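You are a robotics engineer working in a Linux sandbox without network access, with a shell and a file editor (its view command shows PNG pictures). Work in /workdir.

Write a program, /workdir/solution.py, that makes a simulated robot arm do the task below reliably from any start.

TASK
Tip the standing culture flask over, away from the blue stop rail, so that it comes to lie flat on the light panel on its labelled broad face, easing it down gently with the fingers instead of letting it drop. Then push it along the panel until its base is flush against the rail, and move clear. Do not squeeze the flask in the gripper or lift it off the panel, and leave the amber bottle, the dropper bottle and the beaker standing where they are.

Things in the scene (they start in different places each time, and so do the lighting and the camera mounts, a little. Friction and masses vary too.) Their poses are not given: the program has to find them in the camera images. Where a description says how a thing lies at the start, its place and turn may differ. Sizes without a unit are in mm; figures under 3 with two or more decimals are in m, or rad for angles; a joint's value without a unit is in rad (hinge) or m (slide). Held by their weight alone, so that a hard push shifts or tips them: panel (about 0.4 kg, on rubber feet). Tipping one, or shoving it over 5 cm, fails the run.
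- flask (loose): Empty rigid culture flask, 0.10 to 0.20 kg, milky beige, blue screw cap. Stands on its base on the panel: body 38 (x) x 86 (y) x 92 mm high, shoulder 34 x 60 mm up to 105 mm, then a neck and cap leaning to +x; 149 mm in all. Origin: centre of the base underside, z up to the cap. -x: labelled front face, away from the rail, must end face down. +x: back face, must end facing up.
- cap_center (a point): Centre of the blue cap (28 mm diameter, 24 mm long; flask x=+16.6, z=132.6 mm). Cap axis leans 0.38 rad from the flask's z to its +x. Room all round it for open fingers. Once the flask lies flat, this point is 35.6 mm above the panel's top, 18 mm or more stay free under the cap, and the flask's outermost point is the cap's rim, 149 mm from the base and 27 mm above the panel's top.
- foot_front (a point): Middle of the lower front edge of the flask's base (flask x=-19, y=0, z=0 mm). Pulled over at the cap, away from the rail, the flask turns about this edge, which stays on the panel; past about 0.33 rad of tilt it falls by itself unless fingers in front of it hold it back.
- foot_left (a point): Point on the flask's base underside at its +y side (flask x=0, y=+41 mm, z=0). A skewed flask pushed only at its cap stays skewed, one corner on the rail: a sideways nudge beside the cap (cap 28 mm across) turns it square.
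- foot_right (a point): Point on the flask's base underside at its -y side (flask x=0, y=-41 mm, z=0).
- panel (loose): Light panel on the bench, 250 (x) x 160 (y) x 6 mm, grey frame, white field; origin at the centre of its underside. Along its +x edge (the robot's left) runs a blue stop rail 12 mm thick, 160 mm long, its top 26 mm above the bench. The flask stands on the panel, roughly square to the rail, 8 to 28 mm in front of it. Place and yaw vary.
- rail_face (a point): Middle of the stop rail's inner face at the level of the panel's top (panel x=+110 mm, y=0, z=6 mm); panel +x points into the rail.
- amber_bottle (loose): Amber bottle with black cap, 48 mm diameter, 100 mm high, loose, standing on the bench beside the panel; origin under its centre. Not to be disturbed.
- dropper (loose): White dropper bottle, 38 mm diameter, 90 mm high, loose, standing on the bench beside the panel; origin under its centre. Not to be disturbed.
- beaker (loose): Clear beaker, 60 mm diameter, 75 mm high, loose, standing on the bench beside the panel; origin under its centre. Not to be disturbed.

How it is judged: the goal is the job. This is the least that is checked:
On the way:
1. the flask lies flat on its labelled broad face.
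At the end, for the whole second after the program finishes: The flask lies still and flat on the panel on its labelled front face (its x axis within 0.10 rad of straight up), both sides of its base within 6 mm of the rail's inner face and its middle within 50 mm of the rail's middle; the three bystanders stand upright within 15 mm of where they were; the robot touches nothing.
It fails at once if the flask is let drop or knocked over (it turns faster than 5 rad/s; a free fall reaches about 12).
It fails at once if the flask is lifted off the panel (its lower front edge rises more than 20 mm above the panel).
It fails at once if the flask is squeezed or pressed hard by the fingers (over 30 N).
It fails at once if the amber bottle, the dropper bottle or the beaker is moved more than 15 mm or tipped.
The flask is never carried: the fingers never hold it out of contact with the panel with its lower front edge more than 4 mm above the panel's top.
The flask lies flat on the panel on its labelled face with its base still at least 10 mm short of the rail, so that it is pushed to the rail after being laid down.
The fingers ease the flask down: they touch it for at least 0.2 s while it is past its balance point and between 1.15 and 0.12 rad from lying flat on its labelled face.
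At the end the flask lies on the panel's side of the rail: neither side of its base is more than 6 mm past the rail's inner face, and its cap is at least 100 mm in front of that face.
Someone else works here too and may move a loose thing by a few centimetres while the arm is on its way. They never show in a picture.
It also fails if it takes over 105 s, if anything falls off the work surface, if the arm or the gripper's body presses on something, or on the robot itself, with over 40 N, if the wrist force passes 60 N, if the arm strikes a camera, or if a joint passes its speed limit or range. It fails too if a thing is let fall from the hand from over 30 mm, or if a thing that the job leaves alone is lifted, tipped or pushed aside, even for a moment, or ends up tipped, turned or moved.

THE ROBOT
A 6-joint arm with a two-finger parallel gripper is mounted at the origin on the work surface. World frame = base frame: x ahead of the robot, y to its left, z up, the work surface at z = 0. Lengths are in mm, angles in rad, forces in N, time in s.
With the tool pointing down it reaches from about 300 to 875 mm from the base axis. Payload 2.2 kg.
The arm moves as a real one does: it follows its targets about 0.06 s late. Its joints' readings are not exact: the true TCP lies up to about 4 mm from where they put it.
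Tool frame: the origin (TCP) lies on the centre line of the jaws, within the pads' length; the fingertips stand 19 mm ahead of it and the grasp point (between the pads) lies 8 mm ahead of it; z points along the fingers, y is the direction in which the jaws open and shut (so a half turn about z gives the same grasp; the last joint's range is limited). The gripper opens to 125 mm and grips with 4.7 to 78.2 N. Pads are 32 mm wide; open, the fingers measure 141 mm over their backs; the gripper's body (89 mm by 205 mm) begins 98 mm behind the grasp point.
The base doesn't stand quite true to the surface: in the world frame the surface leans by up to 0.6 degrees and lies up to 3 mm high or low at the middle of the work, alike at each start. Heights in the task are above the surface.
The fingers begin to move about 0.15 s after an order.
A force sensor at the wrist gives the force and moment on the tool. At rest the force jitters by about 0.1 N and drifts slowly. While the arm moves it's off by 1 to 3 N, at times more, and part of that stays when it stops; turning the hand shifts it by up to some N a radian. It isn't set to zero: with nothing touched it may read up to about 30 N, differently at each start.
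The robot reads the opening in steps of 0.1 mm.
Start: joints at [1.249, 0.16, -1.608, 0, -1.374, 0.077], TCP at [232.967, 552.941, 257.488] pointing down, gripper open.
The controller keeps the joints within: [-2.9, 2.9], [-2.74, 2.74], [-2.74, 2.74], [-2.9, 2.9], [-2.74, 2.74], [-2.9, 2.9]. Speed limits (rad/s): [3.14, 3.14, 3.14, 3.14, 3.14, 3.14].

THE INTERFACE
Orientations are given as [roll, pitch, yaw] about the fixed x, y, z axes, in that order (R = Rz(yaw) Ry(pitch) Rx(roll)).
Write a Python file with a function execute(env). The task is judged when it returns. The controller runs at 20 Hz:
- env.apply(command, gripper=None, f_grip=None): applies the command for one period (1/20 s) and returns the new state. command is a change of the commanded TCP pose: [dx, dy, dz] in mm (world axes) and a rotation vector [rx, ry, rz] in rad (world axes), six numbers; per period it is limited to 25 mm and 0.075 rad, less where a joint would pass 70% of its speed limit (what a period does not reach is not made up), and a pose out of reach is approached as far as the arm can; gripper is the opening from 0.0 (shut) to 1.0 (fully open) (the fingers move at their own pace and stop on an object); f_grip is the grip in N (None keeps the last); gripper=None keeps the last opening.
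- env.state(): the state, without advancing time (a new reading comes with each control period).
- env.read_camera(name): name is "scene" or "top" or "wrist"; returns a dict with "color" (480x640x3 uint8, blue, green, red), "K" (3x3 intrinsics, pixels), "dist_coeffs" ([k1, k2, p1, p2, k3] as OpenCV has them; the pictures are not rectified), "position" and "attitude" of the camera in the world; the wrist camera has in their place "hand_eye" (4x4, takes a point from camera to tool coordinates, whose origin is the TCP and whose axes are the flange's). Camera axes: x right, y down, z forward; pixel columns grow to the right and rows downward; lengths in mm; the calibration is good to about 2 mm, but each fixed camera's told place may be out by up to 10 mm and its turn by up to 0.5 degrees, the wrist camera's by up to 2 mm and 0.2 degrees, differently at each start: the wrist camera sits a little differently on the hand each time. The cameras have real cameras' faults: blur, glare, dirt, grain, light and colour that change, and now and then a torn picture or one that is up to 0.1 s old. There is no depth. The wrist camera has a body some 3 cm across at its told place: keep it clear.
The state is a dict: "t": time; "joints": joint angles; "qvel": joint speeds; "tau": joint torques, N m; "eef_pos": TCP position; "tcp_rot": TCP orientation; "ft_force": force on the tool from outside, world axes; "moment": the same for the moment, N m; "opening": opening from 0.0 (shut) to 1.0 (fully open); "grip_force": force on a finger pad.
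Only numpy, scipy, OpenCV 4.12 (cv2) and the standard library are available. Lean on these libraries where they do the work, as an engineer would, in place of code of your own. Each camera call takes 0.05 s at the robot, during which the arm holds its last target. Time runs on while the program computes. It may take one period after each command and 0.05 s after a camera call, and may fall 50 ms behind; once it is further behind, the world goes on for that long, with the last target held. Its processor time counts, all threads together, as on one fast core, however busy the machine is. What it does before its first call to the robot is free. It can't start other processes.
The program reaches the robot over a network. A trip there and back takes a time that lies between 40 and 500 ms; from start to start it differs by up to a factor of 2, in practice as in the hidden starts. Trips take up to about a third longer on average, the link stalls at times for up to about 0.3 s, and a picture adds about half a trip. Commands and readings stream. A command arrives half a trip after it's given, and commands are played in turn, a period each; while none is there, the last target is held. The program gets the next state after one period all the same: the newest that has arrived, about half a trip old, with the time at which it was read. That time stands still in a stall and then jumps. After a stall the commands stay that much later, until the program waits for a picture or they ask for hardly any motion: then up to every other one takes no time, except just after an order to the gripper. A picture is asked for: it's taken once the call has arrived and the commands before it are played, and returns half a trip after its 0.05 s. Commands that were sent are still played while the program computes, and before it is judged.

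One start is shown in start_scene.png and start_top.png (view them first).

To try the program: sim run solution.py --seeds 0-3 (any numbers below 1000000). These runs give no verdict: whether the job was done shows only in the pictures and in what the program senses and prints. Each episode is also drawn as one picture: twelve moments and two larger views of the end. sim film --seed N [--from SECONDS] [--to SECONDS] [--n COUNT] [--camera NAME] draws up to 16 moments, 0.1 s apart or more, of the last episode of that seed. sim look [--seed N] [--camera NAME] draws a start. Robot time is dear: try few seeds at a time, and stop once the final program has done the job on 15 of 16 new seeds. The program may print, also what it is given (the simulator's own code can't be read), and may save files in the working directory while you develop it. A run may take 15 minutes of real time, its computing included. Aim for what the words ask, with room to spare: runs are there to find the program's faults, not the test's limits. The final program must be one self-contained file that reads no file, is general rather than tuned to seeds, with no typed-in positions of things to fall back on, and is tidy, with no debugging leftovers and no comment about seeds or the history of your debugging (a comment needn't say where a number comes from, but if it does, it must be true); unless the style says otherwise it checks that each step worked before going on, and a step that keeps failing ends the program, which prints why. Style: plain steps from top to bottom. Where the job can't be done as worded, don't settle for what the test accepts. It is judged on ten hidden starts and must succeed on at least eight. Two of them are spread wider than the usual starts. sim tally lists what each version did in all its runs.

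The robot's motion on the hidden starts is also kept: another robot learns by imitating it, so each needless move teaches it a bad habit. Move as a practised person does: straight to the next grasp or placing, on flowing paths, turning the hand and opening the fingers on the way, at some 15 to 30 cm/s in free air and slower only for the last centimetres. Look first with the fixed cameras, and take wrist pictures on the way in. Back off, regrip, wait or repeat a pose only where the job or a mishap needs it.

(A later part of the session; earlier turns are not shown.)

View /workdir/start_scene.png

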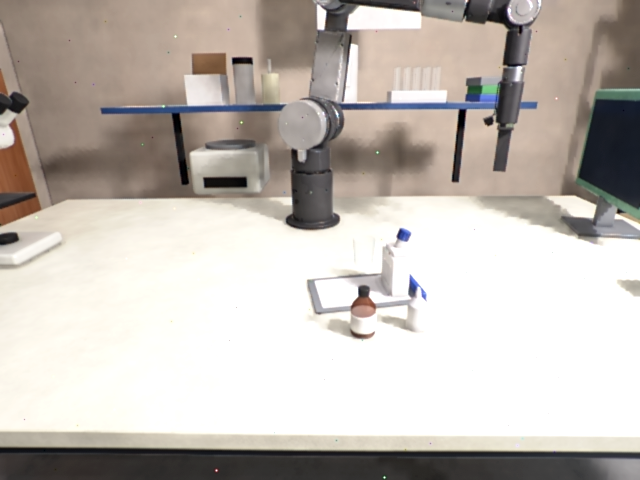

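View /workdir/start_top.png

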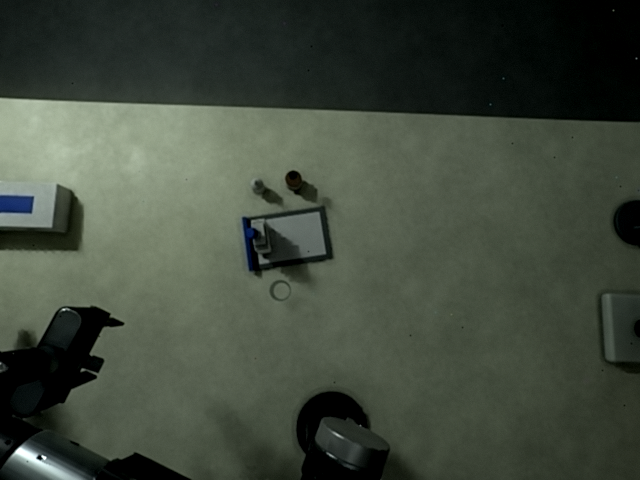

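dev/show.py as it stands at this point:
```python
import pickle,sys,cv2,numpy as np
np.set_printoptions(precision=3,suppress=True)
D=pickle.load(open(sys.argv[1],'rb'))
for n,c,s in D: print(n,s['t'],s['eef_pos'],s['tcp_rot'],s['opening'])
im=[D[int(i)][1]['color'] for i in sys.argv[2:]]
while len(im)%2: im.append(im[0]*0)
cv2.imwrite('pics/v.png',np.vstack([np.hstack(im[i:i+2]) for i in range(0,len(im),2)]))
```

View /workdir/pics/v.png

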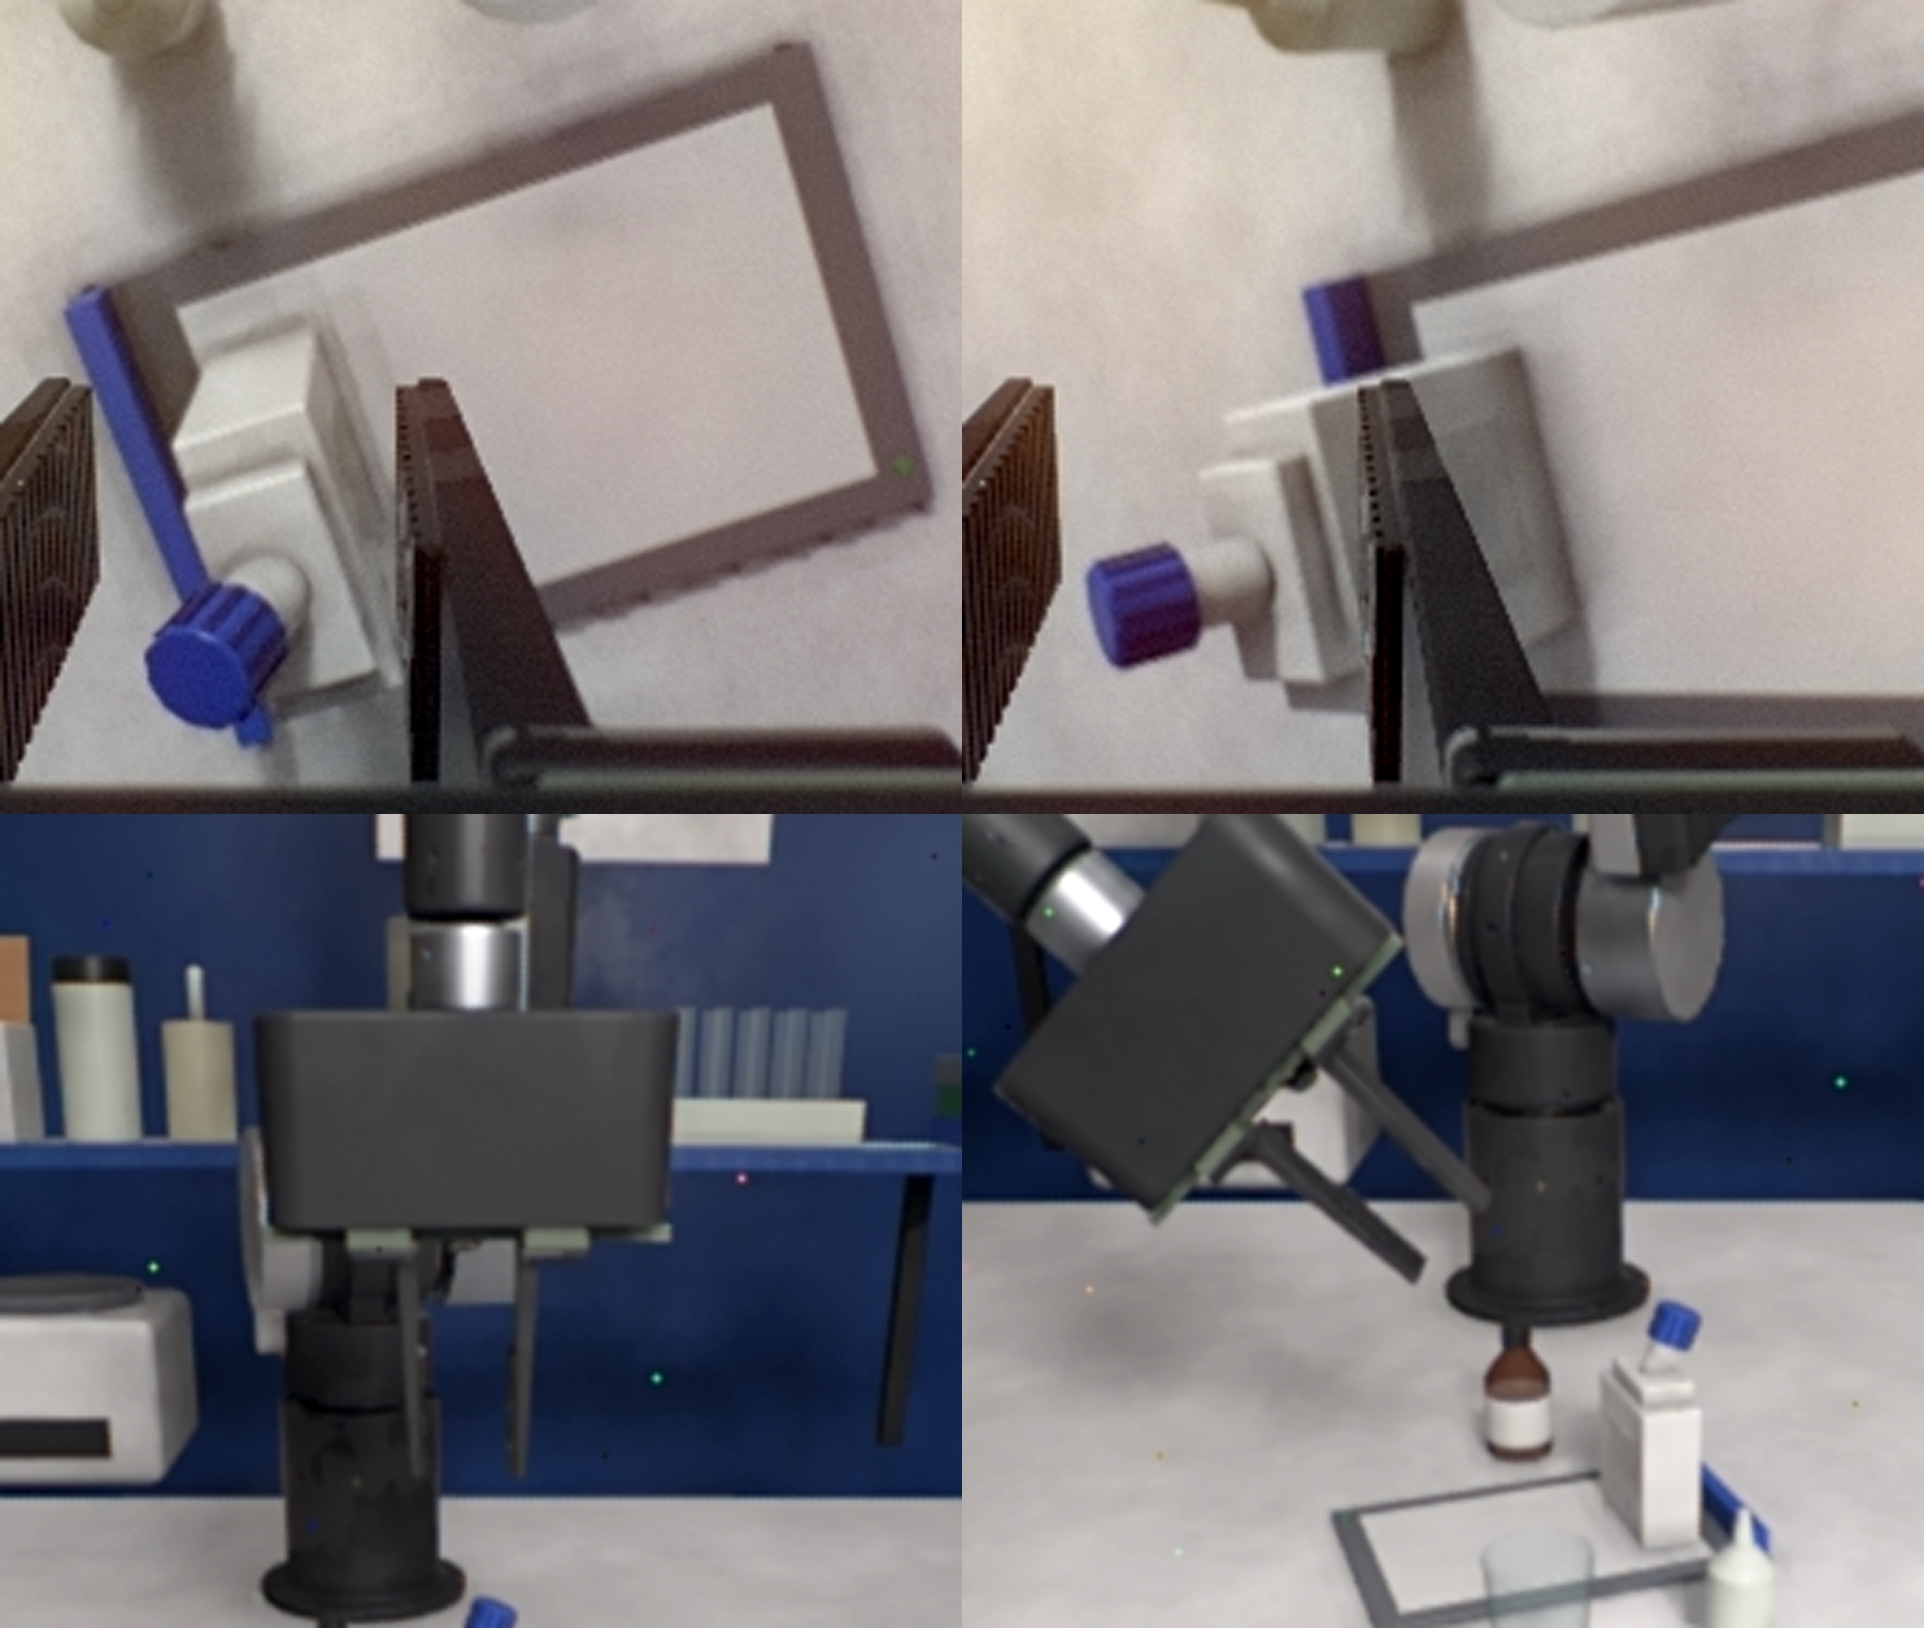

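```bash
cd /workdir; cat > dev/rect.py <<'E'
import cv2,numpy as np,pickle
from scipy.spatial.transform import Rotation as Ro
D=pickle.load(open('data/probe_0.pkl','rb'))
def pose(c,s):
    if 'hand_eye' in c:
        R=Ro.from_euler('xyz',s['tcp_rot']).as_matrix();H=np.array(c['hand_eye']);return R@H[:3,:3],R@H[:3,3]+s['eef_pos']
    return Ro.from_euler('xyz',c['attitude']).as_matrix(),np.array(c['position'])
out=[]
for i in (3,5,6,1):
    n,c,s=D[i];R,p=pose(c,s)
    yaw=np.pi/2+0.32
    u,v=np.meshgrid(np.arange(-160,160,1/3),np.arange(-120,120,1/3))
    X=np.stack([520+u*np.cos(yaw)-v*np.sin(yaw),40+u*np.sin(yaw)+v*np.cos(yaw),u*0+6],-1).reshape(-1,3)
    q=cv2.projectPoints((X-p)@R,np.zeros(3),np.zeros(3),np.array(c['K']),np.array(c['dist_coeffs']))[0].reshape(*u.shape,2).astype('f')
    im=cv2.convertScaleAbs(cv2.remap(c['color'],q,None,cv2.INTER_CUBIC),alpha=1.5 if n=='wrist' else 1)
    im[::30,::3]=(0,0,255);im[::3,::30]=(0,0,255)
    out.append(im)
cv2.imwrite('pics/v.png',np.vstack([np.hstack(out[:2]),np.hstack(out[2:])]))
E
python3 dev/rect.py
```

View /workdir/pics/v.png

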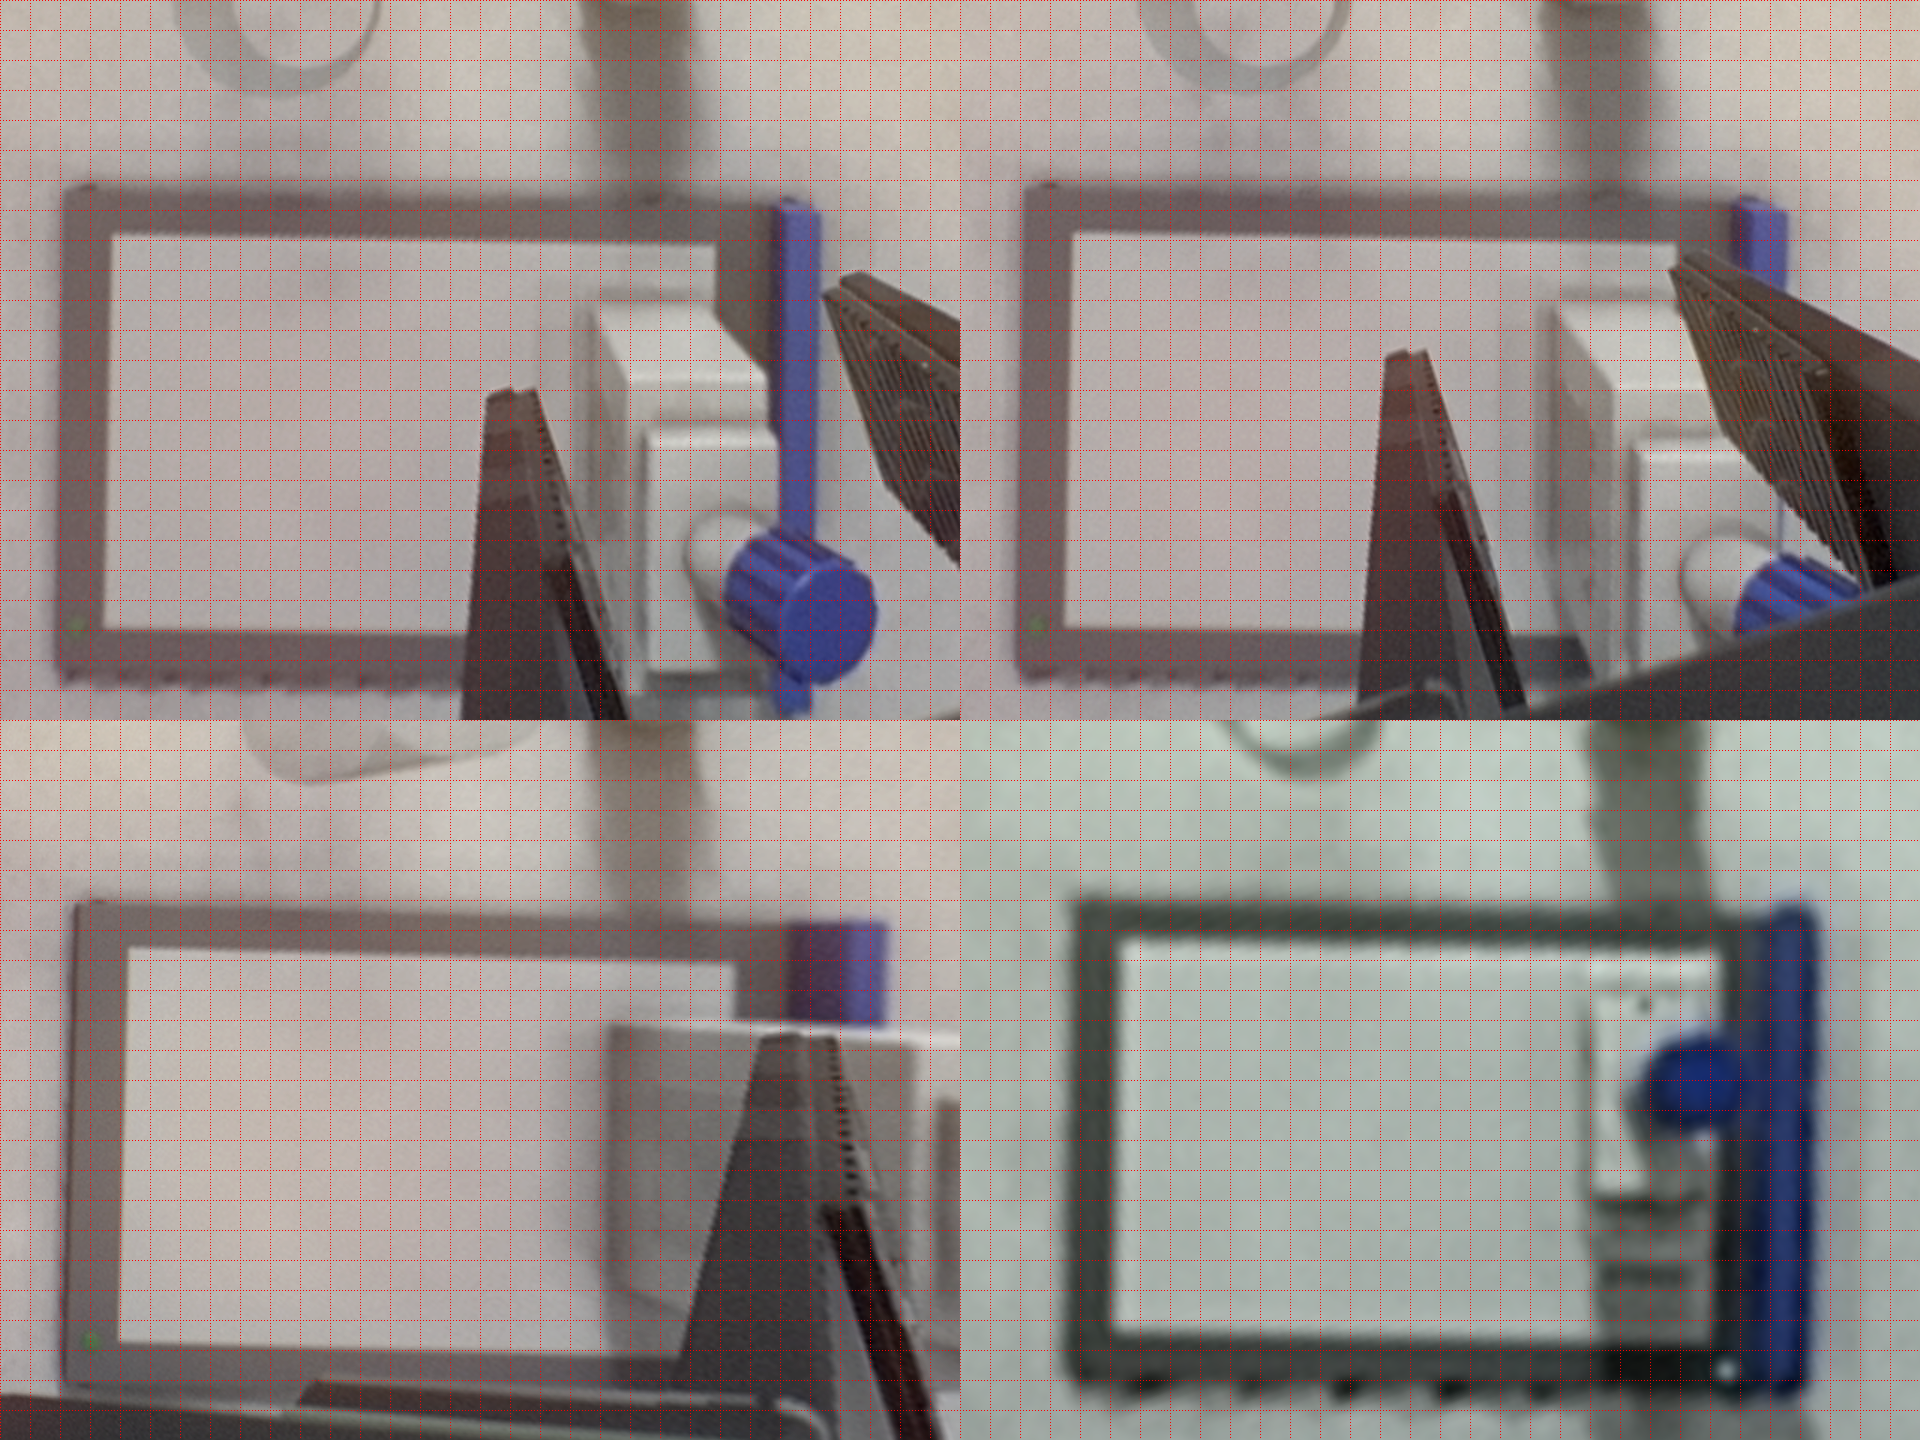

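```bash
cd /workdir; cat > solution.py <<'E'
"""Lay the culture flask down on the light panel and push it against the stop rail.

The cap is caged, with play, between the open fingers: one finger pulls the flask
over, the other carries it down. The shut fingers then push it to the rail.
Lengths are in mm, angles in rad, times in s.
"""
from collections import namedtuple
from itertools import product

import cv2
import numpy as np
from scipy.interpolate import BPoly
from scipy.optimize import least_squares, minimize
from scipy.spatial.transform import Rotation, Slerp

cv2.setNumThreads(1)

# Robot.
PERIOD = 0.05
FULL_OPENING = 125.0
TIP = 19.0                # fingertips ahead of the TCP
FINGER = 8.0              # thickness of a finger
FORCE_LIMIT = 15.0        # change of wrist force, in N, that stops a move

# Panel, in its own frame with z = 0 on its top.
PANEL_TOP = 6.0
FIELD_X, FIELD_Y = (-109.0, 93.0), 66.0
RAIL_FACE, RAIL_BACK, RAIL_TOP, RAIL_END = 110.0, 122.0, 20.0, 80.0

# Flask, in a frame at the middle of the base's front edge, about which it tips.
BODY = ((0.0, 38.0), (-43.0, 43.0), (0.0, 92.0))
SHOULDER = ((2.0, 36.0), (-30.0, 30.0), (92.0, 105.0))
CAP = np.array([35.6, 0.0, 132.6])
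CAP_RADIUS, CAP_LENGTH, CAP_LEAN = 14.0, 24.0, 0.38
LENGTH = 149.0
FLAT = np.pi / 2

# Moves.
HOVER = 20.0              # fingertips over the cap when the wrist camera looks
CAGE_GAP = 43.0           # the cap takes up to 35 mm of it
CAGE_DEPTH = 9.0          # fingertips past the cap's centre
END_LEAN = 0.8            # lean of the hand once the flask lies flat
PUSH_HEIGHT = 14.0        # fingertips over the panel when pushing
STEER_ARM = 130.0         # from the cap's rim to the point the pushed flask turns about
PRESS = 1.0               # push past the rail's face
FLUSH = 2.5               # largest gap accepted at either side of the base

Place = namedtuple("Place", "x y z yaw")


class Failure(Exception):
    """A step did not work."""


# ---------------------------------------------------------------- geometry

def turn(yaw, lean=0.0):
    """Rotation that heads along yaw and leans backwards; takes arrays too."""
    return Rotation.from_euler("ZY", np.stack(np.broadcast_arrays(yaw, -lean), axis=-1))


def hand(yaw, lean=0.0):
    """Tool pointing down, jaws opening along yaw, camera on the right of that."""
    return turn(yaw, lean) * Rotation.from_matrix([[0, -1, 0], [-1, 0, 0], [0, 0, -1]])


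def to_world(place, points, lean=0.0):
    return turn(place.yaw, lean).apply(points) + place[:3]


def to_local(place, points):
    return turn(place.yaw).inv().apply(np.subtract(points, place[:3]))


def corners(box):
    return np.array(list(product(*box)), float)


def ramp(t, start, duration):
    """Minimum-jerk rise from 0 to 1."""
    u = np.clip((t - start) / duration, 0.0, 1.0)
    return u ** 3 * (10 - 15 * u + 6 * u * u)


def ticks(duration):
    return np.arange(1, np.ceil(duration / PERIOD) + 1) * PERIOD


# ---------------------------------------------------------------- seeing

class View:
    """An undistorted picture with the pose it was taken from."""

    def __init__(self, shot, state):
        self.K = np.array(shot["K"], float)
        colour = cv2.undistort(cv2.medianBlur(shot["color"], 3), self.K,
                               np.array(shot["dist_coeffs"], float))
        colour = cv2.GaussianBlur(colour.astype(np.float32), (0, 0), 0.8) + 8
        blue, green, red = cv2.split(colour)
        self.light = cv2.log((blue + green + red) / 3)
        self.blue = cv2.log(2 * blue / (green + red))
        self.clear = np.zeros(blue.shape, np.float32)
        self.clear[4:-4, 4:-4] = 1
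        if "hand_eye" in shot:
            tool = Rotation.from_euler("xyz", state["tcp_rot"])
            hand_eye = np.array(shot["hand_eye"], float)
            self.R = tool.as_matrix() @ hand_eye[:3, :3]
            self.eye = tool.apply(hand_eye[:3, 3]) + state["eef_pos"]
            jaw = state["opening"] * FULL_OPENING / 2
            for box in (((-19, 19), (jaw - 2, jaw + 11), (-90, 21)),
                        ((-19, 19), (-jaw - 11, 2 - jaw), (-90, 21)),
                        ((-45, 23), (-110, 110), (-100, -84))):
                self.hide(tool.apply(corners(box)) + state["eef_pos"])
        else:
            self.R = Rotation.from_euler("xyz", shot["attitude"]).as_matrix()
            self.eye = np.array(shot["position"], float)

    def project(self, points):
        ray = (points - self.eye) @ self.R @ self.K.T
        return ray[..., :2] / ray[..., 2:]

    def hide(self, points):
        """Mark the convex hull of some world points as not to be used."""
        cv2.fillConvexPoly(self.clear, cv2.convexHull(self.project(points).astype(np.int32)), 0)

    @staticmethod
    def sample(image, pixels):
        """Values at a 2-D array of pixels, 0 outside the picture."""
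        return cv2.remap(image, pixels.astype(np.float32), None, cv2.INTER_LINEAR)


def search_panel(view, centre, reach, yaws):
    """Rough place of the panel: match its dark frame in a plan view of the bench."""
    cell = 4.0
    span = np.arange(-reach - 152, reach + 153, cell)
    x, y = np.meshgrid(centre.x + span, centre.y + span)
    pixels = view.project(np.dstack([x, y, np.full_like(x, centre.z)]))
    dark = cv2.morphologyEx(view.sample(view.light, pixels), cv2.MORPH_BLACKHAT, np.ones((11, 11)))
    dark = np.minimum(dark, 0.4) * view.sample(view.clear, pixels)
    u, v = np.meshgrid(*[np.arange(-152, 153, cell)] * 2)
    found = []
    for yaw in yaws:
        along, across = u * np.cos(yaw) + v * np.sin(yaw), abs(v * np.cos(yaw) - u * np.sin(yaw))
        field = (along > FIELD_X[0]) & (along < FIELD_X[1]) & (across < FIELD_Y)
        frame = ((abs(along) < 125) & (across < RAIL_END) & ~field).astype(np.float32)
        match = cv2.matchTemplate(dark, frame - cv2.GaussianBlur(frame, (0, 0), 3), cv2.TM_CCORR)
        _, score, _, (col, row) = cv2.minMaxLoc(match)
        found.append((score, Place(centre.x - reach + col * cell, centre.y - reach + row * cell,
                                   centre.z, yaw)))
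    return max(found)[1]


def fit_panel(view, guess, height_weight):
    """Refine the panel's place on the edges of its white field and of the rail."""
    (near, far), side = FIELD_X, FIELD_Y
    edges = (((near, -side, 0), (far, -side, 0), (0, 1, 0), view.light),
             ((near, side, 0), (far, side, 0), (0, -1, 0), view.light),
             ((near, -side, 0), (near, side, 0), (1, 0, 0), view.light),
             ((RAIL_BACK, -RAIL_END, RAIL_TOP), (RAIL_BACK, RAIL_END, RAIL_TOP), (-1, 0, 0), view.blue))
    place = guess
    for search in (8.0, 3.0):
        scale = view.K[0, 0] / np.linalg.norm(view.eye - place[:3])
        offsets = np.arange(-2 - search * scale, 2.1 + search * scale, 0.5)
        rows = []
        for start, end, inward, image in edges:
            model = np.linspace(start, end, 44)[2:-2]
            pixel = view.project(to_world(place, model))
            normal = (pixel[-1] - pixel[0])[::-1] * (1, -1)
            normal *= np.sign(normal @ (view.project(to_world(place, model[0] + inward)) - pixel[0]))
            normal /= np.linalg.norm(normal)
            scan = pixel[:, None] + offsets[:, None] * normal
            rise = np.gradient(cv2.GaussianBlur(view.sample(image, scan), (7, 1), 0), axis=1)
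            peak = np.clip(rise.argmax(axis=1), 1, len(offsets) - 2)
            before, top, after = (rise[np.arange(len(model)), peak + k] for k in (-1, 0, 1))
            shift = offsets[peak] + 0.25 * (after - before) / np.maximum(2 * top - before - after, 1e-6)
            good = (top > 0.012) & (top >= np.maximum(before, after))
            good &= view.sample(view.clear, scan).min(axis=1) > 0.5
            rows.append(np.column_stack([model, np.tile(normal, (len(model), 1)),
                                         pixel @ normal + shift])[good])
        rows = np.vstack(rows)
        if len(rows) < 30:
            return None

        def misfit(values):
            pixel = view.project(to_world(Place(*values), rows[:, :3]))
            return np.append((pixel * rows[:, 3:5]).sum(axis=1) - rows[:, 5],
                             height_weight * (values[2] - guess.z))

        fit = least_squares(misfit, place, loss="soft_l1", f_scale=0.3, x_scale=(1, 1, 1, 0.01), ftol=1e-4)
        place = Place(*fit.x)
    print("   panel", np.round(place, 3), len(rows), np.sum(abs(fit.fun) < 0.8), np.median(abs(fit.fun)).round(2))
    return place if np.sum(abs(fit.fun) < 0.8) >= max(30, 0.6 * len(rows)) else None


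def cap_points():
    angle = np.linspace(0, 2 * np.pi, 24, endpoint=False)
    rims = [np.column_stack([CAP_RADIUS * np.cos(angle), CAP_RADIUS * np.sin(angle), np.full(24, end)])
            for end in (-CAP_LENGTH / 2, CAP_LENGTH / 2)]
    return CAP + turn(0.0, -CAP_LEAN).apply(np.vstack(rims))


def search_cap(view, guess, lean, moves):
    """Shift the guess by that one of the moves which best puts the cap's outline on blue."""
    cap = to_world(guess, cap_points(), lean)
    rim = cap[cv2.convexHull(view.project(cap).astype(np.float32), returnPoints=False).ravel()]
    outline = view.project(rim + moves[:, None])
    outward = outline - outline.mean(axis=1, keepdims=True)
    outward *= 1.5 / np.linalg.norm(outward, axis=2, keepdims=True)
    step = view.sample(view.blue, outline - outward) - view.sample(view.blue, outline + outward)
    score = (np.clip(step, -0.3, 0.3) * view.sample(view.clear, outline)).mean(axis=1)
    print("   cap", moves[score.argmax()].round(1), score.max())
    return Place(*(guess[:3] + moves[score.argmax()]), guess.yaw), score.max()


def grid(yaw, along, across):
    return turn(yaw).apply(corners((along, across, (0,))))


def find_standing(view, panel):
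    guess = Place(*to_world(panel, (RAIL_FACE - 56, 0, 0)), panel.yaw)
    flask, score = search_cap(view, guess, 0.0, grid(panel.yaw, np.arange(-60, 22, 2), np.arange(-70, 71, 2)))
    flask, score = search_cap(view, flask, 0.0, grid(panel.yaw, *[np.arange(-3, 3.1, 0.5)] * 2))
    return flask


# ---------------------------------------------------------------- moving

class Arm:
    """Streams paths to the robot and keeps track of the commanded pose."""

    def __init__(self, env):
        self.env = env
        self.adopt(env.state())

    def adopt(self, state):
        self.position = np.array(state["eef_pos"], float)
        self.rotation = Rotation.from_euler("xyz", state["tcp_rot"])

    def look(self, camera):
        shot = self.env.read_camera(camera)
        state = self.env.state()
        self.adopt(state)
        return View(shot, state)

    def follow(self, positions, rotations, openings=None):
        """Play one pose a period; openings maps a time to the finger gap ordered then."""
        orders = {round(t / PERIOD): gap / FULL_OPENING for t, gap in (openings or {}).items()}
        rest = np.array(self.env.state()["ft_force"])
        for i, position in enumerate(positions):
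            swing = (rotations[i] * self.rotation.inv()).as_rotvec()
            state = self.env.apply(np.append(position - self.position, swing), orders.get(i))
            self.position, self.rotation = position, rotations[i]
            if np.linalg.norm(state["ft_force"] - rest) > FORCE_LIMIT:
                raise Failure("the hand pressed on something")

    def move(self, position, rotation, speed=175.0):
        duration = max(0.6, np.linalg.norm(position - self.position) / speed)
        share = ramp(ticks(duration), 0.0, duration)
        self.follow(self.position + share[:, None] * (position - self.position),
                    Slerp([0, 1], Rotation.concatenate([self.rotation, rotation]))(share.clip(0, 1)))


def hover_over(arm, flask):
    arm.move(to_world(flask, (CAP[0], 0, LENGTH + HOVER + TIP)), hand(flask.yaw))


def lay_down(arm, flask):
    """Lower the fingers round the cap and go on along its arc until the flask lies flat."""
    t = ticks(3.6)
    tilt = (FLAT + 0.01) * ramp(t, 0.7, 2.9)
    lean = END_LEAN * tilt / FLAT
    cage = to_world(flask, CAP, tilt) + turn(flask.yaw, lean).apply((0, 0, TIP - CAGE_DEPTH))
    away = arm.position - cage[0]
    settle = 1 - ramp(t, 0.0, 0.7)
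    cage += np.column_stack([away[0] * settle, away[1] * settle, away[2] * (1 - ramp(t, 0.1, 1.1))])
    swing = (arm.rotation * hand(flask.yaw).inv()).as_rotvec()
    arm.follow(cage, Rotation.from_rotvec(settle[:, None] * swing) * hand(flask.yaw, lean), {0.0: CAGE_GAP})


def push_path(panel, flask, share):
    """TCP positions and headings that push the flask to the rail and steer it square."""
    base = to_local(panel, flask[:3])
    skew = flask.yaw - panel.yaw
    distance = max(RAIL_FACE - base[0], 0.0) + PRESS
    heading = skew * (1 - ramp(share, -0.2, 1.15) + ramp(0.0, -0.2, 1.15) * (1 - share))
    drift = np.cumsum(np.diff(share, prepend=0.0) * distance * np.tan(heading))
    ahead = LENGTH - STEER_ARM
    centre = np.column_stack([base[0] + distance * share - ahead,
                              base[1] - ahead * np.sin(skew) + drift,
                              np.full_like(share, PUSH_HEIGHT + TIP)])
    return to_world(panel, centre + turn(heading).apply((-STEER_ARM - FINGER, 0, 0))), panel.yaw + heading


def slip_out_and_push(arm, panel, flask):
    """Draw the fingers off the cap, shut them, swing down behind it and push."""
    t = ticks(3.2)
    path, yaw = push_path(panel, flask, ramp(t, 1.4, 1.8))
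    axis = arm.rotation.apply((0, 0, 1))
    tip, contact = arm.position + TIP * axis, path[0] - (0, 0, TIP)
    back = turn(flask.yaw).apply((-1, 0, 0))
    loop = BPoly(np.array([tip, tip - 45 * axis, tip - 60 * axis + 25 * back,
                           contact + 32 * back, contact])[:, None], [0, 1])
    upright = ramp(t, 0.3, 1.3)
    rotations = hand(yaw, END_LEAN * (1 - upright))
    swing = (arm.rotation * rotations[0].inv()).as_rotvec()
    rotations = Rotation.from_rotvec((1 - upright)[:, None] * swing) * rotations
    tips = loop(ramp(t, 0.0, 2.0)) + path - path[0]
    arm.follow(tips - rotations.apply((0, 0, TIP)), rotations, {0.55: 0.0})


def execute(env):
    arm = Arm(env)
    view = arm.look("top")
    panel = search_panel(view, Place(560, 0, PANEL_TOP, 0), 300, np.pi / 2 + np.arange(-0.9, 0.91, 0.06))
    panel = fit_panel(view, panel, 5.0)
    flask = find_standing(view, panel)
    hover_over(arm, flask)
    view = arm.look("wrist")
    panel = search_panel(view, panel, 80, panel.yaw + np.arange(-0.3, 0.31, 0.05))
    panel = fit_panel(view, panel, 0.1)
    flask = find_standing(view, panel)
    lay_down(arm, flask)
    view = arm.look("wrist")
    fit_panel(view, panel, 0.1)
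    slip_out_and_push(arm, panel, flask)
    view = arm.look("wrist")
    fit_panel(view, panel, 0.1)
    arm.move(arm.position + turn(panel.yaw).apply((-30, 0, 90)), arm.rotation)
    view = arm.look("wrist")
E
cat > dev/tail.py <<'E'

_execute = execute
def execute(env):
    import pickle, os
    class W:
        shots=[]; log=[]
        def state(s): return env.state()
        def apply(s,c,g=None,f=None):
            st=env.apply(c,g,f); s.log.append((np.array(c),g,st)); return st
        def read_camera(s,n):
            c=env.read_camera(n); s.shots.append((n,c,env.state())); return c
    w=W()
    try: _execute(w)
    finally:
        if EXTRA: w.read_camera('wrist')
        k=int(abs(w.shots[0][1]['position'][0])*1000)%100000
        n=len(os.listdir('data'))
        pickle.dump((w.shots,w.log),open('data/r%03d_%d.pkl'%(n,k),'wb')); print('saved r%03d_%d'%(n,k))
EXTRA=False
E
cat > dev/run.sh <<'E'
cd /workdir; cat solution.py dev/tail.py > dev/rec.py; sim run dev/rec.py --seeds $1
E
cat > dev/t0.py <<'E'
import sys; sys.path.insert(0,'/workdir')
from solution import *
import pickle,time
D=pickle.load(open('data/probe_0.pkl','rb'))
t=time.time();view=View(*D[1][1:]);print(time.time()-t)
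panel = search_panel(view, Place(560, 0, PANEL_TOP, 0), 300, np.pi / 2 + np.arange(-0.9, 0.91, 0.06));print(panel,time.time()-t)
panel=fit_panel(view,panel,5);print(time.time()-t);print(find_standing(view,panel),time.time()-t)
for i in (3,5,6):
    view=View(*D[i][1:]);p = search_panel(view, panel, 80, panel.yaw + np.arange(-0.3, 0.31, 0.05));print(p);p=fit_panel(view,p,.1);print(find_standing(view,p))
    cv2.imwrite(f'/tmp/m{i}.png',D[i][1]['color']*(0.5+0.5*view.clear[...,None])*1.5)
c=dict(D[1][1])
for s in range(24):
    c['color']=cv2.imread(f'looks/top_{s}.png');view=View(c,None)
    panel = search_panel(view, Place(560, 0, PANEL_TOP, 0), 300, np.pi / 2 + np.arange(-0.9, 0.91, 0.06));panel=fit_panel(view,panel,.02);find_standing(view,panel)
E
python3 dev/t0.py
```

```text
0.030666351318359375
Place(x=500.0, y=32.0, z=6.0, yaw=np.float64(1.9307963267948955)) 0.08070993423461914
   panel [500.088  34.222   6.019   1.913] 160 161 0.12
0.09773945808410645
   cap [ 3.2 -3.1  0. ] 0.26810357
   cap [-1.1 -1.4  0. ] 0.2749301
Place(x=np.float64(484.0973668417592), y=np.float64(80.542702986745), z=np.float64(6.019172395052234), yaw=np.float64(1.9134000947580871)) 0.11584162712097168
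Place(x=np.float64(500.08751825993755), y=np.float64(18.222458410277916), z=np.float64(6.019172395052234), yaw=np.float64(1.9134000947580871))
   panel [500.481  17.272   5.66    1.91 ] 118 118 0.04
   cap [3.8 1.3 0. ] 0.0702384
   cap [-0.8 -0.8  0. ] 0.07844098
Place(x=np.float64(485.4956465674043), y=np.float64(68.71808302534832), z=np.float64(5.660371452342125), yaw=np.float64(1.9102583934399662))
Place(x=np.float64(504.08751825993755), y=np.float64(18.222458410277916), z=np.float64(6.019172395052234), yaw=np.float64(1.9134000947580871))
   panel [500.942  17.701   5.846   1.91 ] 91 92 0.05
   cap [ 35.6 -10.8   0. ] 0.005035227
   cap [ 0.3 -0.9  0. ] 0.0058474145
Place(x=np.float64(518.91195431737), y=np.float64(56.919268398965706), z=np.float64(5.846424728812377), yaw=np.float64(1.9101537721229294))
Place(x=np.float64(500.08751825993755), y=np.float64(22.222458410277916), z=np.float64(6.019172395052234), yaw=np.float64(1.9134000947580871))
   panel [499.959  23.047   4.952   1.917] 83 84 0.03
   cap [-0.7  1.9  0. ] 0.13154721
   cap [ 0.6 -0.3  0. ] 0.1333111
Place(x=np.float64(481.5949752734466), y=np.float64(75.42332714164445), z=np.float64(4.95222557557633), yaw=np.float64(1.917034970531974))
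   panel [598.84   12.245  32.622   1.192] 160 153 0.23
   cap [-15.2  10.4   0. ] 0.25778744
   cap [0. 0. 0.] 0.25778744
   panel [499.337  34.273  11.349   1.913] 160 161 0.04
   cap [ 2.  -5.7  0. ] 0.29125196
   cap [0.5 0.2 0. ] 0.29219106
   panel [600.849 -55.426  -3.007   1.231] 160 161 0.3
   cap [-4.2 12.1  0. ] 0.3
   cap [-0.3 -0.9  0. ] 0.3
   panel [4.9886e+02 4.1980e+01 3.7700e-01 1.5910e+00] 160 161 0.32
   cap [21.6 18.4  0. ] 0.21667443
   cap [-1.   0.5  0. ] 0.21711501
   panel [583.172   7.168  -6.396   1.22 ] 160 155 0.32
   cap [9.6 2.9 0. ] 0.28382272
   cap [-0.2 -0.5  0. ] 0.28553507
   panel [483.331 132.566   6.069   1.406] 160 161 0.29
   cap [36.5  0.   0. ] 0.24178839
   cap [-1.1 -0.3  0. ] 0.24467784
   panel [548.942  61.24   25.259   1.453] 160 151 0.27
   cap [-5.3  6.7  0. ] 0.3
   cap [-0.1 -0.5  0. ] 0.3
   panel [561.524 181.335  11.726   1.325] 160 143 0.46
   cap [-13.6   3.4   0. ] 0.3
   cap [-0.1 -0.5  0. ] 0.3
   panel [489.061  20.084   8.267   1.742] 160 161 0.29
   cap [-2.  11.8  0. ] 0.2366039
   cap [-0.8 -1.2  0. ] 0.24186152
   panel [ 6.34037e+02 -3.62200e+00 -7.60000e-02  1.78100e+00] 160 157 0.13
   cap [-23.7  15.4   0. ] 0.1968677
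   cap [1.1 2.3 0. ] 0.20090649
   panel [ 5.62312e+02 -3.85000e-01 -3.89700e+00  1.26300e+00] 157 158 0.34
   cap [13.9 -2.3  0. ] 0.2616307
   cap [0.2 0.5 0. ] 0.26399973
   panel [489.478  28.298  -7.044   1.21 ] 160 161 0.26
   cap [-15.4  10.1   0. ] 0.2305979
   cap [-0.5  0.2  0. ] 0.23079635
   panel [626.987  13.098  11.012   1.305] 157 154 0.25
   cap [15.4 -4.2  0. ] 0.18777885
   cap [-0.8  0.7  0. ] 0.19610196
   panel [607.656 145.578  -1.428   1.382] 160 141 0.48
   cap [-27.9   3.3   0. ] 0.21676177
   cap [-1.4  0.8  0. ] 0.21842791
   panel [581.527  42.638  22.43    1.799] 160 158 0.12
   cap [-12.5   9.4   0. ] 0.29114482
   cap [-1.3 -0.8  0. ] 0.29372117
   panel [553.613  89.73   -3.456   1.203] 159 148 0.33
   cap [12.6 -0.6  0. ] 0.28370208
   cap [-2.7 -0.   0. ] 0.2714078
   panel [525.827 -93.626  15.393   1.46 ] 159 154 0.1
   cap [19.2  9.9  0. ] 0.22172533
   cap [ 0.4 -0.6  0. ] 0.22349638
   panel [511.311 -94.668  24.568   1.436] 160 161 0.25
   cap [-4.2 -1.4  0. ] 0.27789462
   cap [ 1.8 -1.3  0. ] 0.27947944
   panel [4.58702e+02 1.56911e+02 2.27000e-01 1.21800e+00] 160 134 0.09
   cap [-5.4  8.4  0. ] 0.3
   cap [-0.8 -0.8  0. ] 0.3
   panel [535.629 185.407   4.055   1.226] 160 154 0.38
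   cap [-12.6   0.3   0. ] 0.2870917
   cap [2.2 0.3 0. ] 0.29191577
   panel [464.783  79.577   2.901   1.572] 160 154 0.39
   cap [-68.   15.9   0. ] 0.21930423
   cap [ 0.  -0.5  0. ] 0.22009642
   panel [446.696   4.737  10.81    1.262] 160 161 0.27
   cap [-15.3  11.2   0. ] 0.27847958
   cap [-0.3  0.6  0. ] 0.28350088
   panel [543.705 -12.378  40.4     1.672] 160 161 0.1
   cap [-26.9   7.3   0. ] 0.29130954
   cap [0.5 0.1 0. ] 0.29206744
   panel [669.041 -15.438  -2.537   1.239] 160 160 0.23
   cap [-10.7   5.8   0. ] 0.3
   cap [ 0.5 -1.7  0. ] 0.3
[ WARN:0@1.704] global loadsave.cpp:1063 imwrite_ Unsupported depth image for selected encoder is fallbacked to CV_8U.
```

```bash
cd /workdir; sed -i 's/((-45, 23), (-110, 110), (-100, -84))/((-45, 18), (-110, 110), (-100, -88))/' solution.py; python3 dev/t0.py 2>&1| head -24; bash dev/run.sh 1,2
```

```text
[ WARN:0@0.761] global loadsave.cpp:1063 imwrite_ Unsupported depth image for selected encoder is fallbacked to CV_8U.
0.04258131980895996
Place(x=500.0, y=32.0, z=6.0, yaw=np.float64(1.9307963267948955)) 0.06809115409851074
   panel [500.088  34.222   6.019   1.913] 160 161 0.12
0.08884906768798828
   cap [ 3.2 -3.1  0. ] 0.26810357
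   cap [-1.1 -1.4  0. ] 0.2749301
Place(x=np.float64(484.0973668417592), y=np.float64(80.542702986745), z=np.float64(6.019172395052234), yaw=np.float64(1.9134000947580871)) 0.10557365417480469
Place(x=np.float64(500.08751825993755), y=np.float64(18.222458410277916), z=np.float64(6.019172395052234), yaw=np.float64(1.9134000947580871))
   panel [500.483  17.273   5.66    1.91 ] 118 118 0.04
   cap [ 2.6 -1.2  0. ] 0.14959392
   cap [0.1 1.1 0. ] 0.15770005
Place(x=np.float64(485.1936538576124), y=np.float64(68.08154151726679), z=np.float64(5.660130929863976), yaw=np.float64(1.9102351091536145))
Place(x=np.float64(500.08751825993755), y=np.float64(18.222458410277916), z=np.float64(6.019172395052234), yaw=np.float64(1.9134000947580871))
   panel [500.946  17.686   5.786   1.91 ] 100 101 0.05
   cap [ 36.3 -12.6   0. ] 0.0060059703
   cap [0.1 1.1 0. ] 0.006725024
Place(x=np.float64(519.391685916503), y=np.float64(57.069186453415476), z=np.float64(5.785853735497198), yaw=np.float64(1.9100402804783732))
Place(x=np.float64(500.08751825993755), y=np.float64(22.222458410277916), z=np.float64(6.019172395052234), yaw=np.float64(1.9134000947580871))
   panel [499.999  22.722   5.778   1.917] 101 102 0.05
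   cap [1.9 0.7 0. ] 0.17325337
   cap [0. 0. 0.] 0.17325337
Place(x=np.float64(483.531854988959), y=np.float64(74.1890449672266), z=np.float64(5.777529693495459), yaw=np.float64(1.9174705394925904))
   panel [598.84   12.245  32.622   1.192] 160 153 0.23
seed 1: ran (13.15 s)
  peaks (forces smoothed over 0.04 s; joint_speed as a share of its limit): {'wrist_N': 4.09, 'joint_speed': 0.31}
  printed:
       panel [500.119  34.076   6.019   1.914] 160 161 0.13
       cap [ 2.  -5.7  0. ] 0.28839526
       cap [0.3 0.6 0. ] 0.29203275
       panel [501.83   16.861   7.581   1.911] 139 126 0.15
       cap [ 4.4 -0.5  0. ] 0.18704899
       cap [0. 0. 0.] 0.18704899
       panel [501.689  22.585   7.332   1.914] 104 99 0.08
       panel [502.801  19.169   7.582   1.911] 74 75 0.06
    saved r001_14805
seed 2: ran (13.93 s, 0.06 s of it while the program computed)
  peaks (forces smoothed over 0.04 s; joint_speed as a share of its limit): {'wrist_N': 3.89, 'joint_speed': 0.36}
  printed:
       panel [617.504 -73.565   6.043   1.268] 160 156 0.49
       cap [-5.8  8.1  0. ] 0.3
       cap [ 0.7 -1.3  0. ] 0.3
       panel [599.72  -75.716   7.772   1.266] 133 128 0.09
       cap [-5.8  8.1  0. ] 0.11073705
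       cap [ 0.3 -0.6  0. ] 0.11480225
       panel [603.742 -66.496   4.385   1.273] 104 96 0.12
       panel [602.09  -73.195   7.772   1.267] 78 79 0.03
    saved r002_29662
seed 1 drawn, picture: /workdir/pics/film_3_1.png
seed 2 drawn, picture: /workdir/pics/film_3_2.png
2 run
```

View /workdir/pics/film_3_1.png

```bash
cd /workdir; cat > dev/show.py <<'E'
import pickle,sys,cv2,numpy as np,glob
rows=[]
for a in sys.argv[1:]:
    D,L=pickle.load(open(glob.glob('data/r%03d*'%int(a))[0],'rb'))
    im=[c['color'][60:380] for n,c,s in D if n=='wrist'][:3]
    im=[cv2.convertScaleAbs(i,alpha=150/np.median(i)) for i in im]
    while len(im)<3: im.append(im[0]*0)
    rows.append(np.hstack(im))
cv2.imwrite('pics/v.png',np.vstack(rows))
E
python3 dev/show.py 1 2
```

View /workdir/pics/v.png

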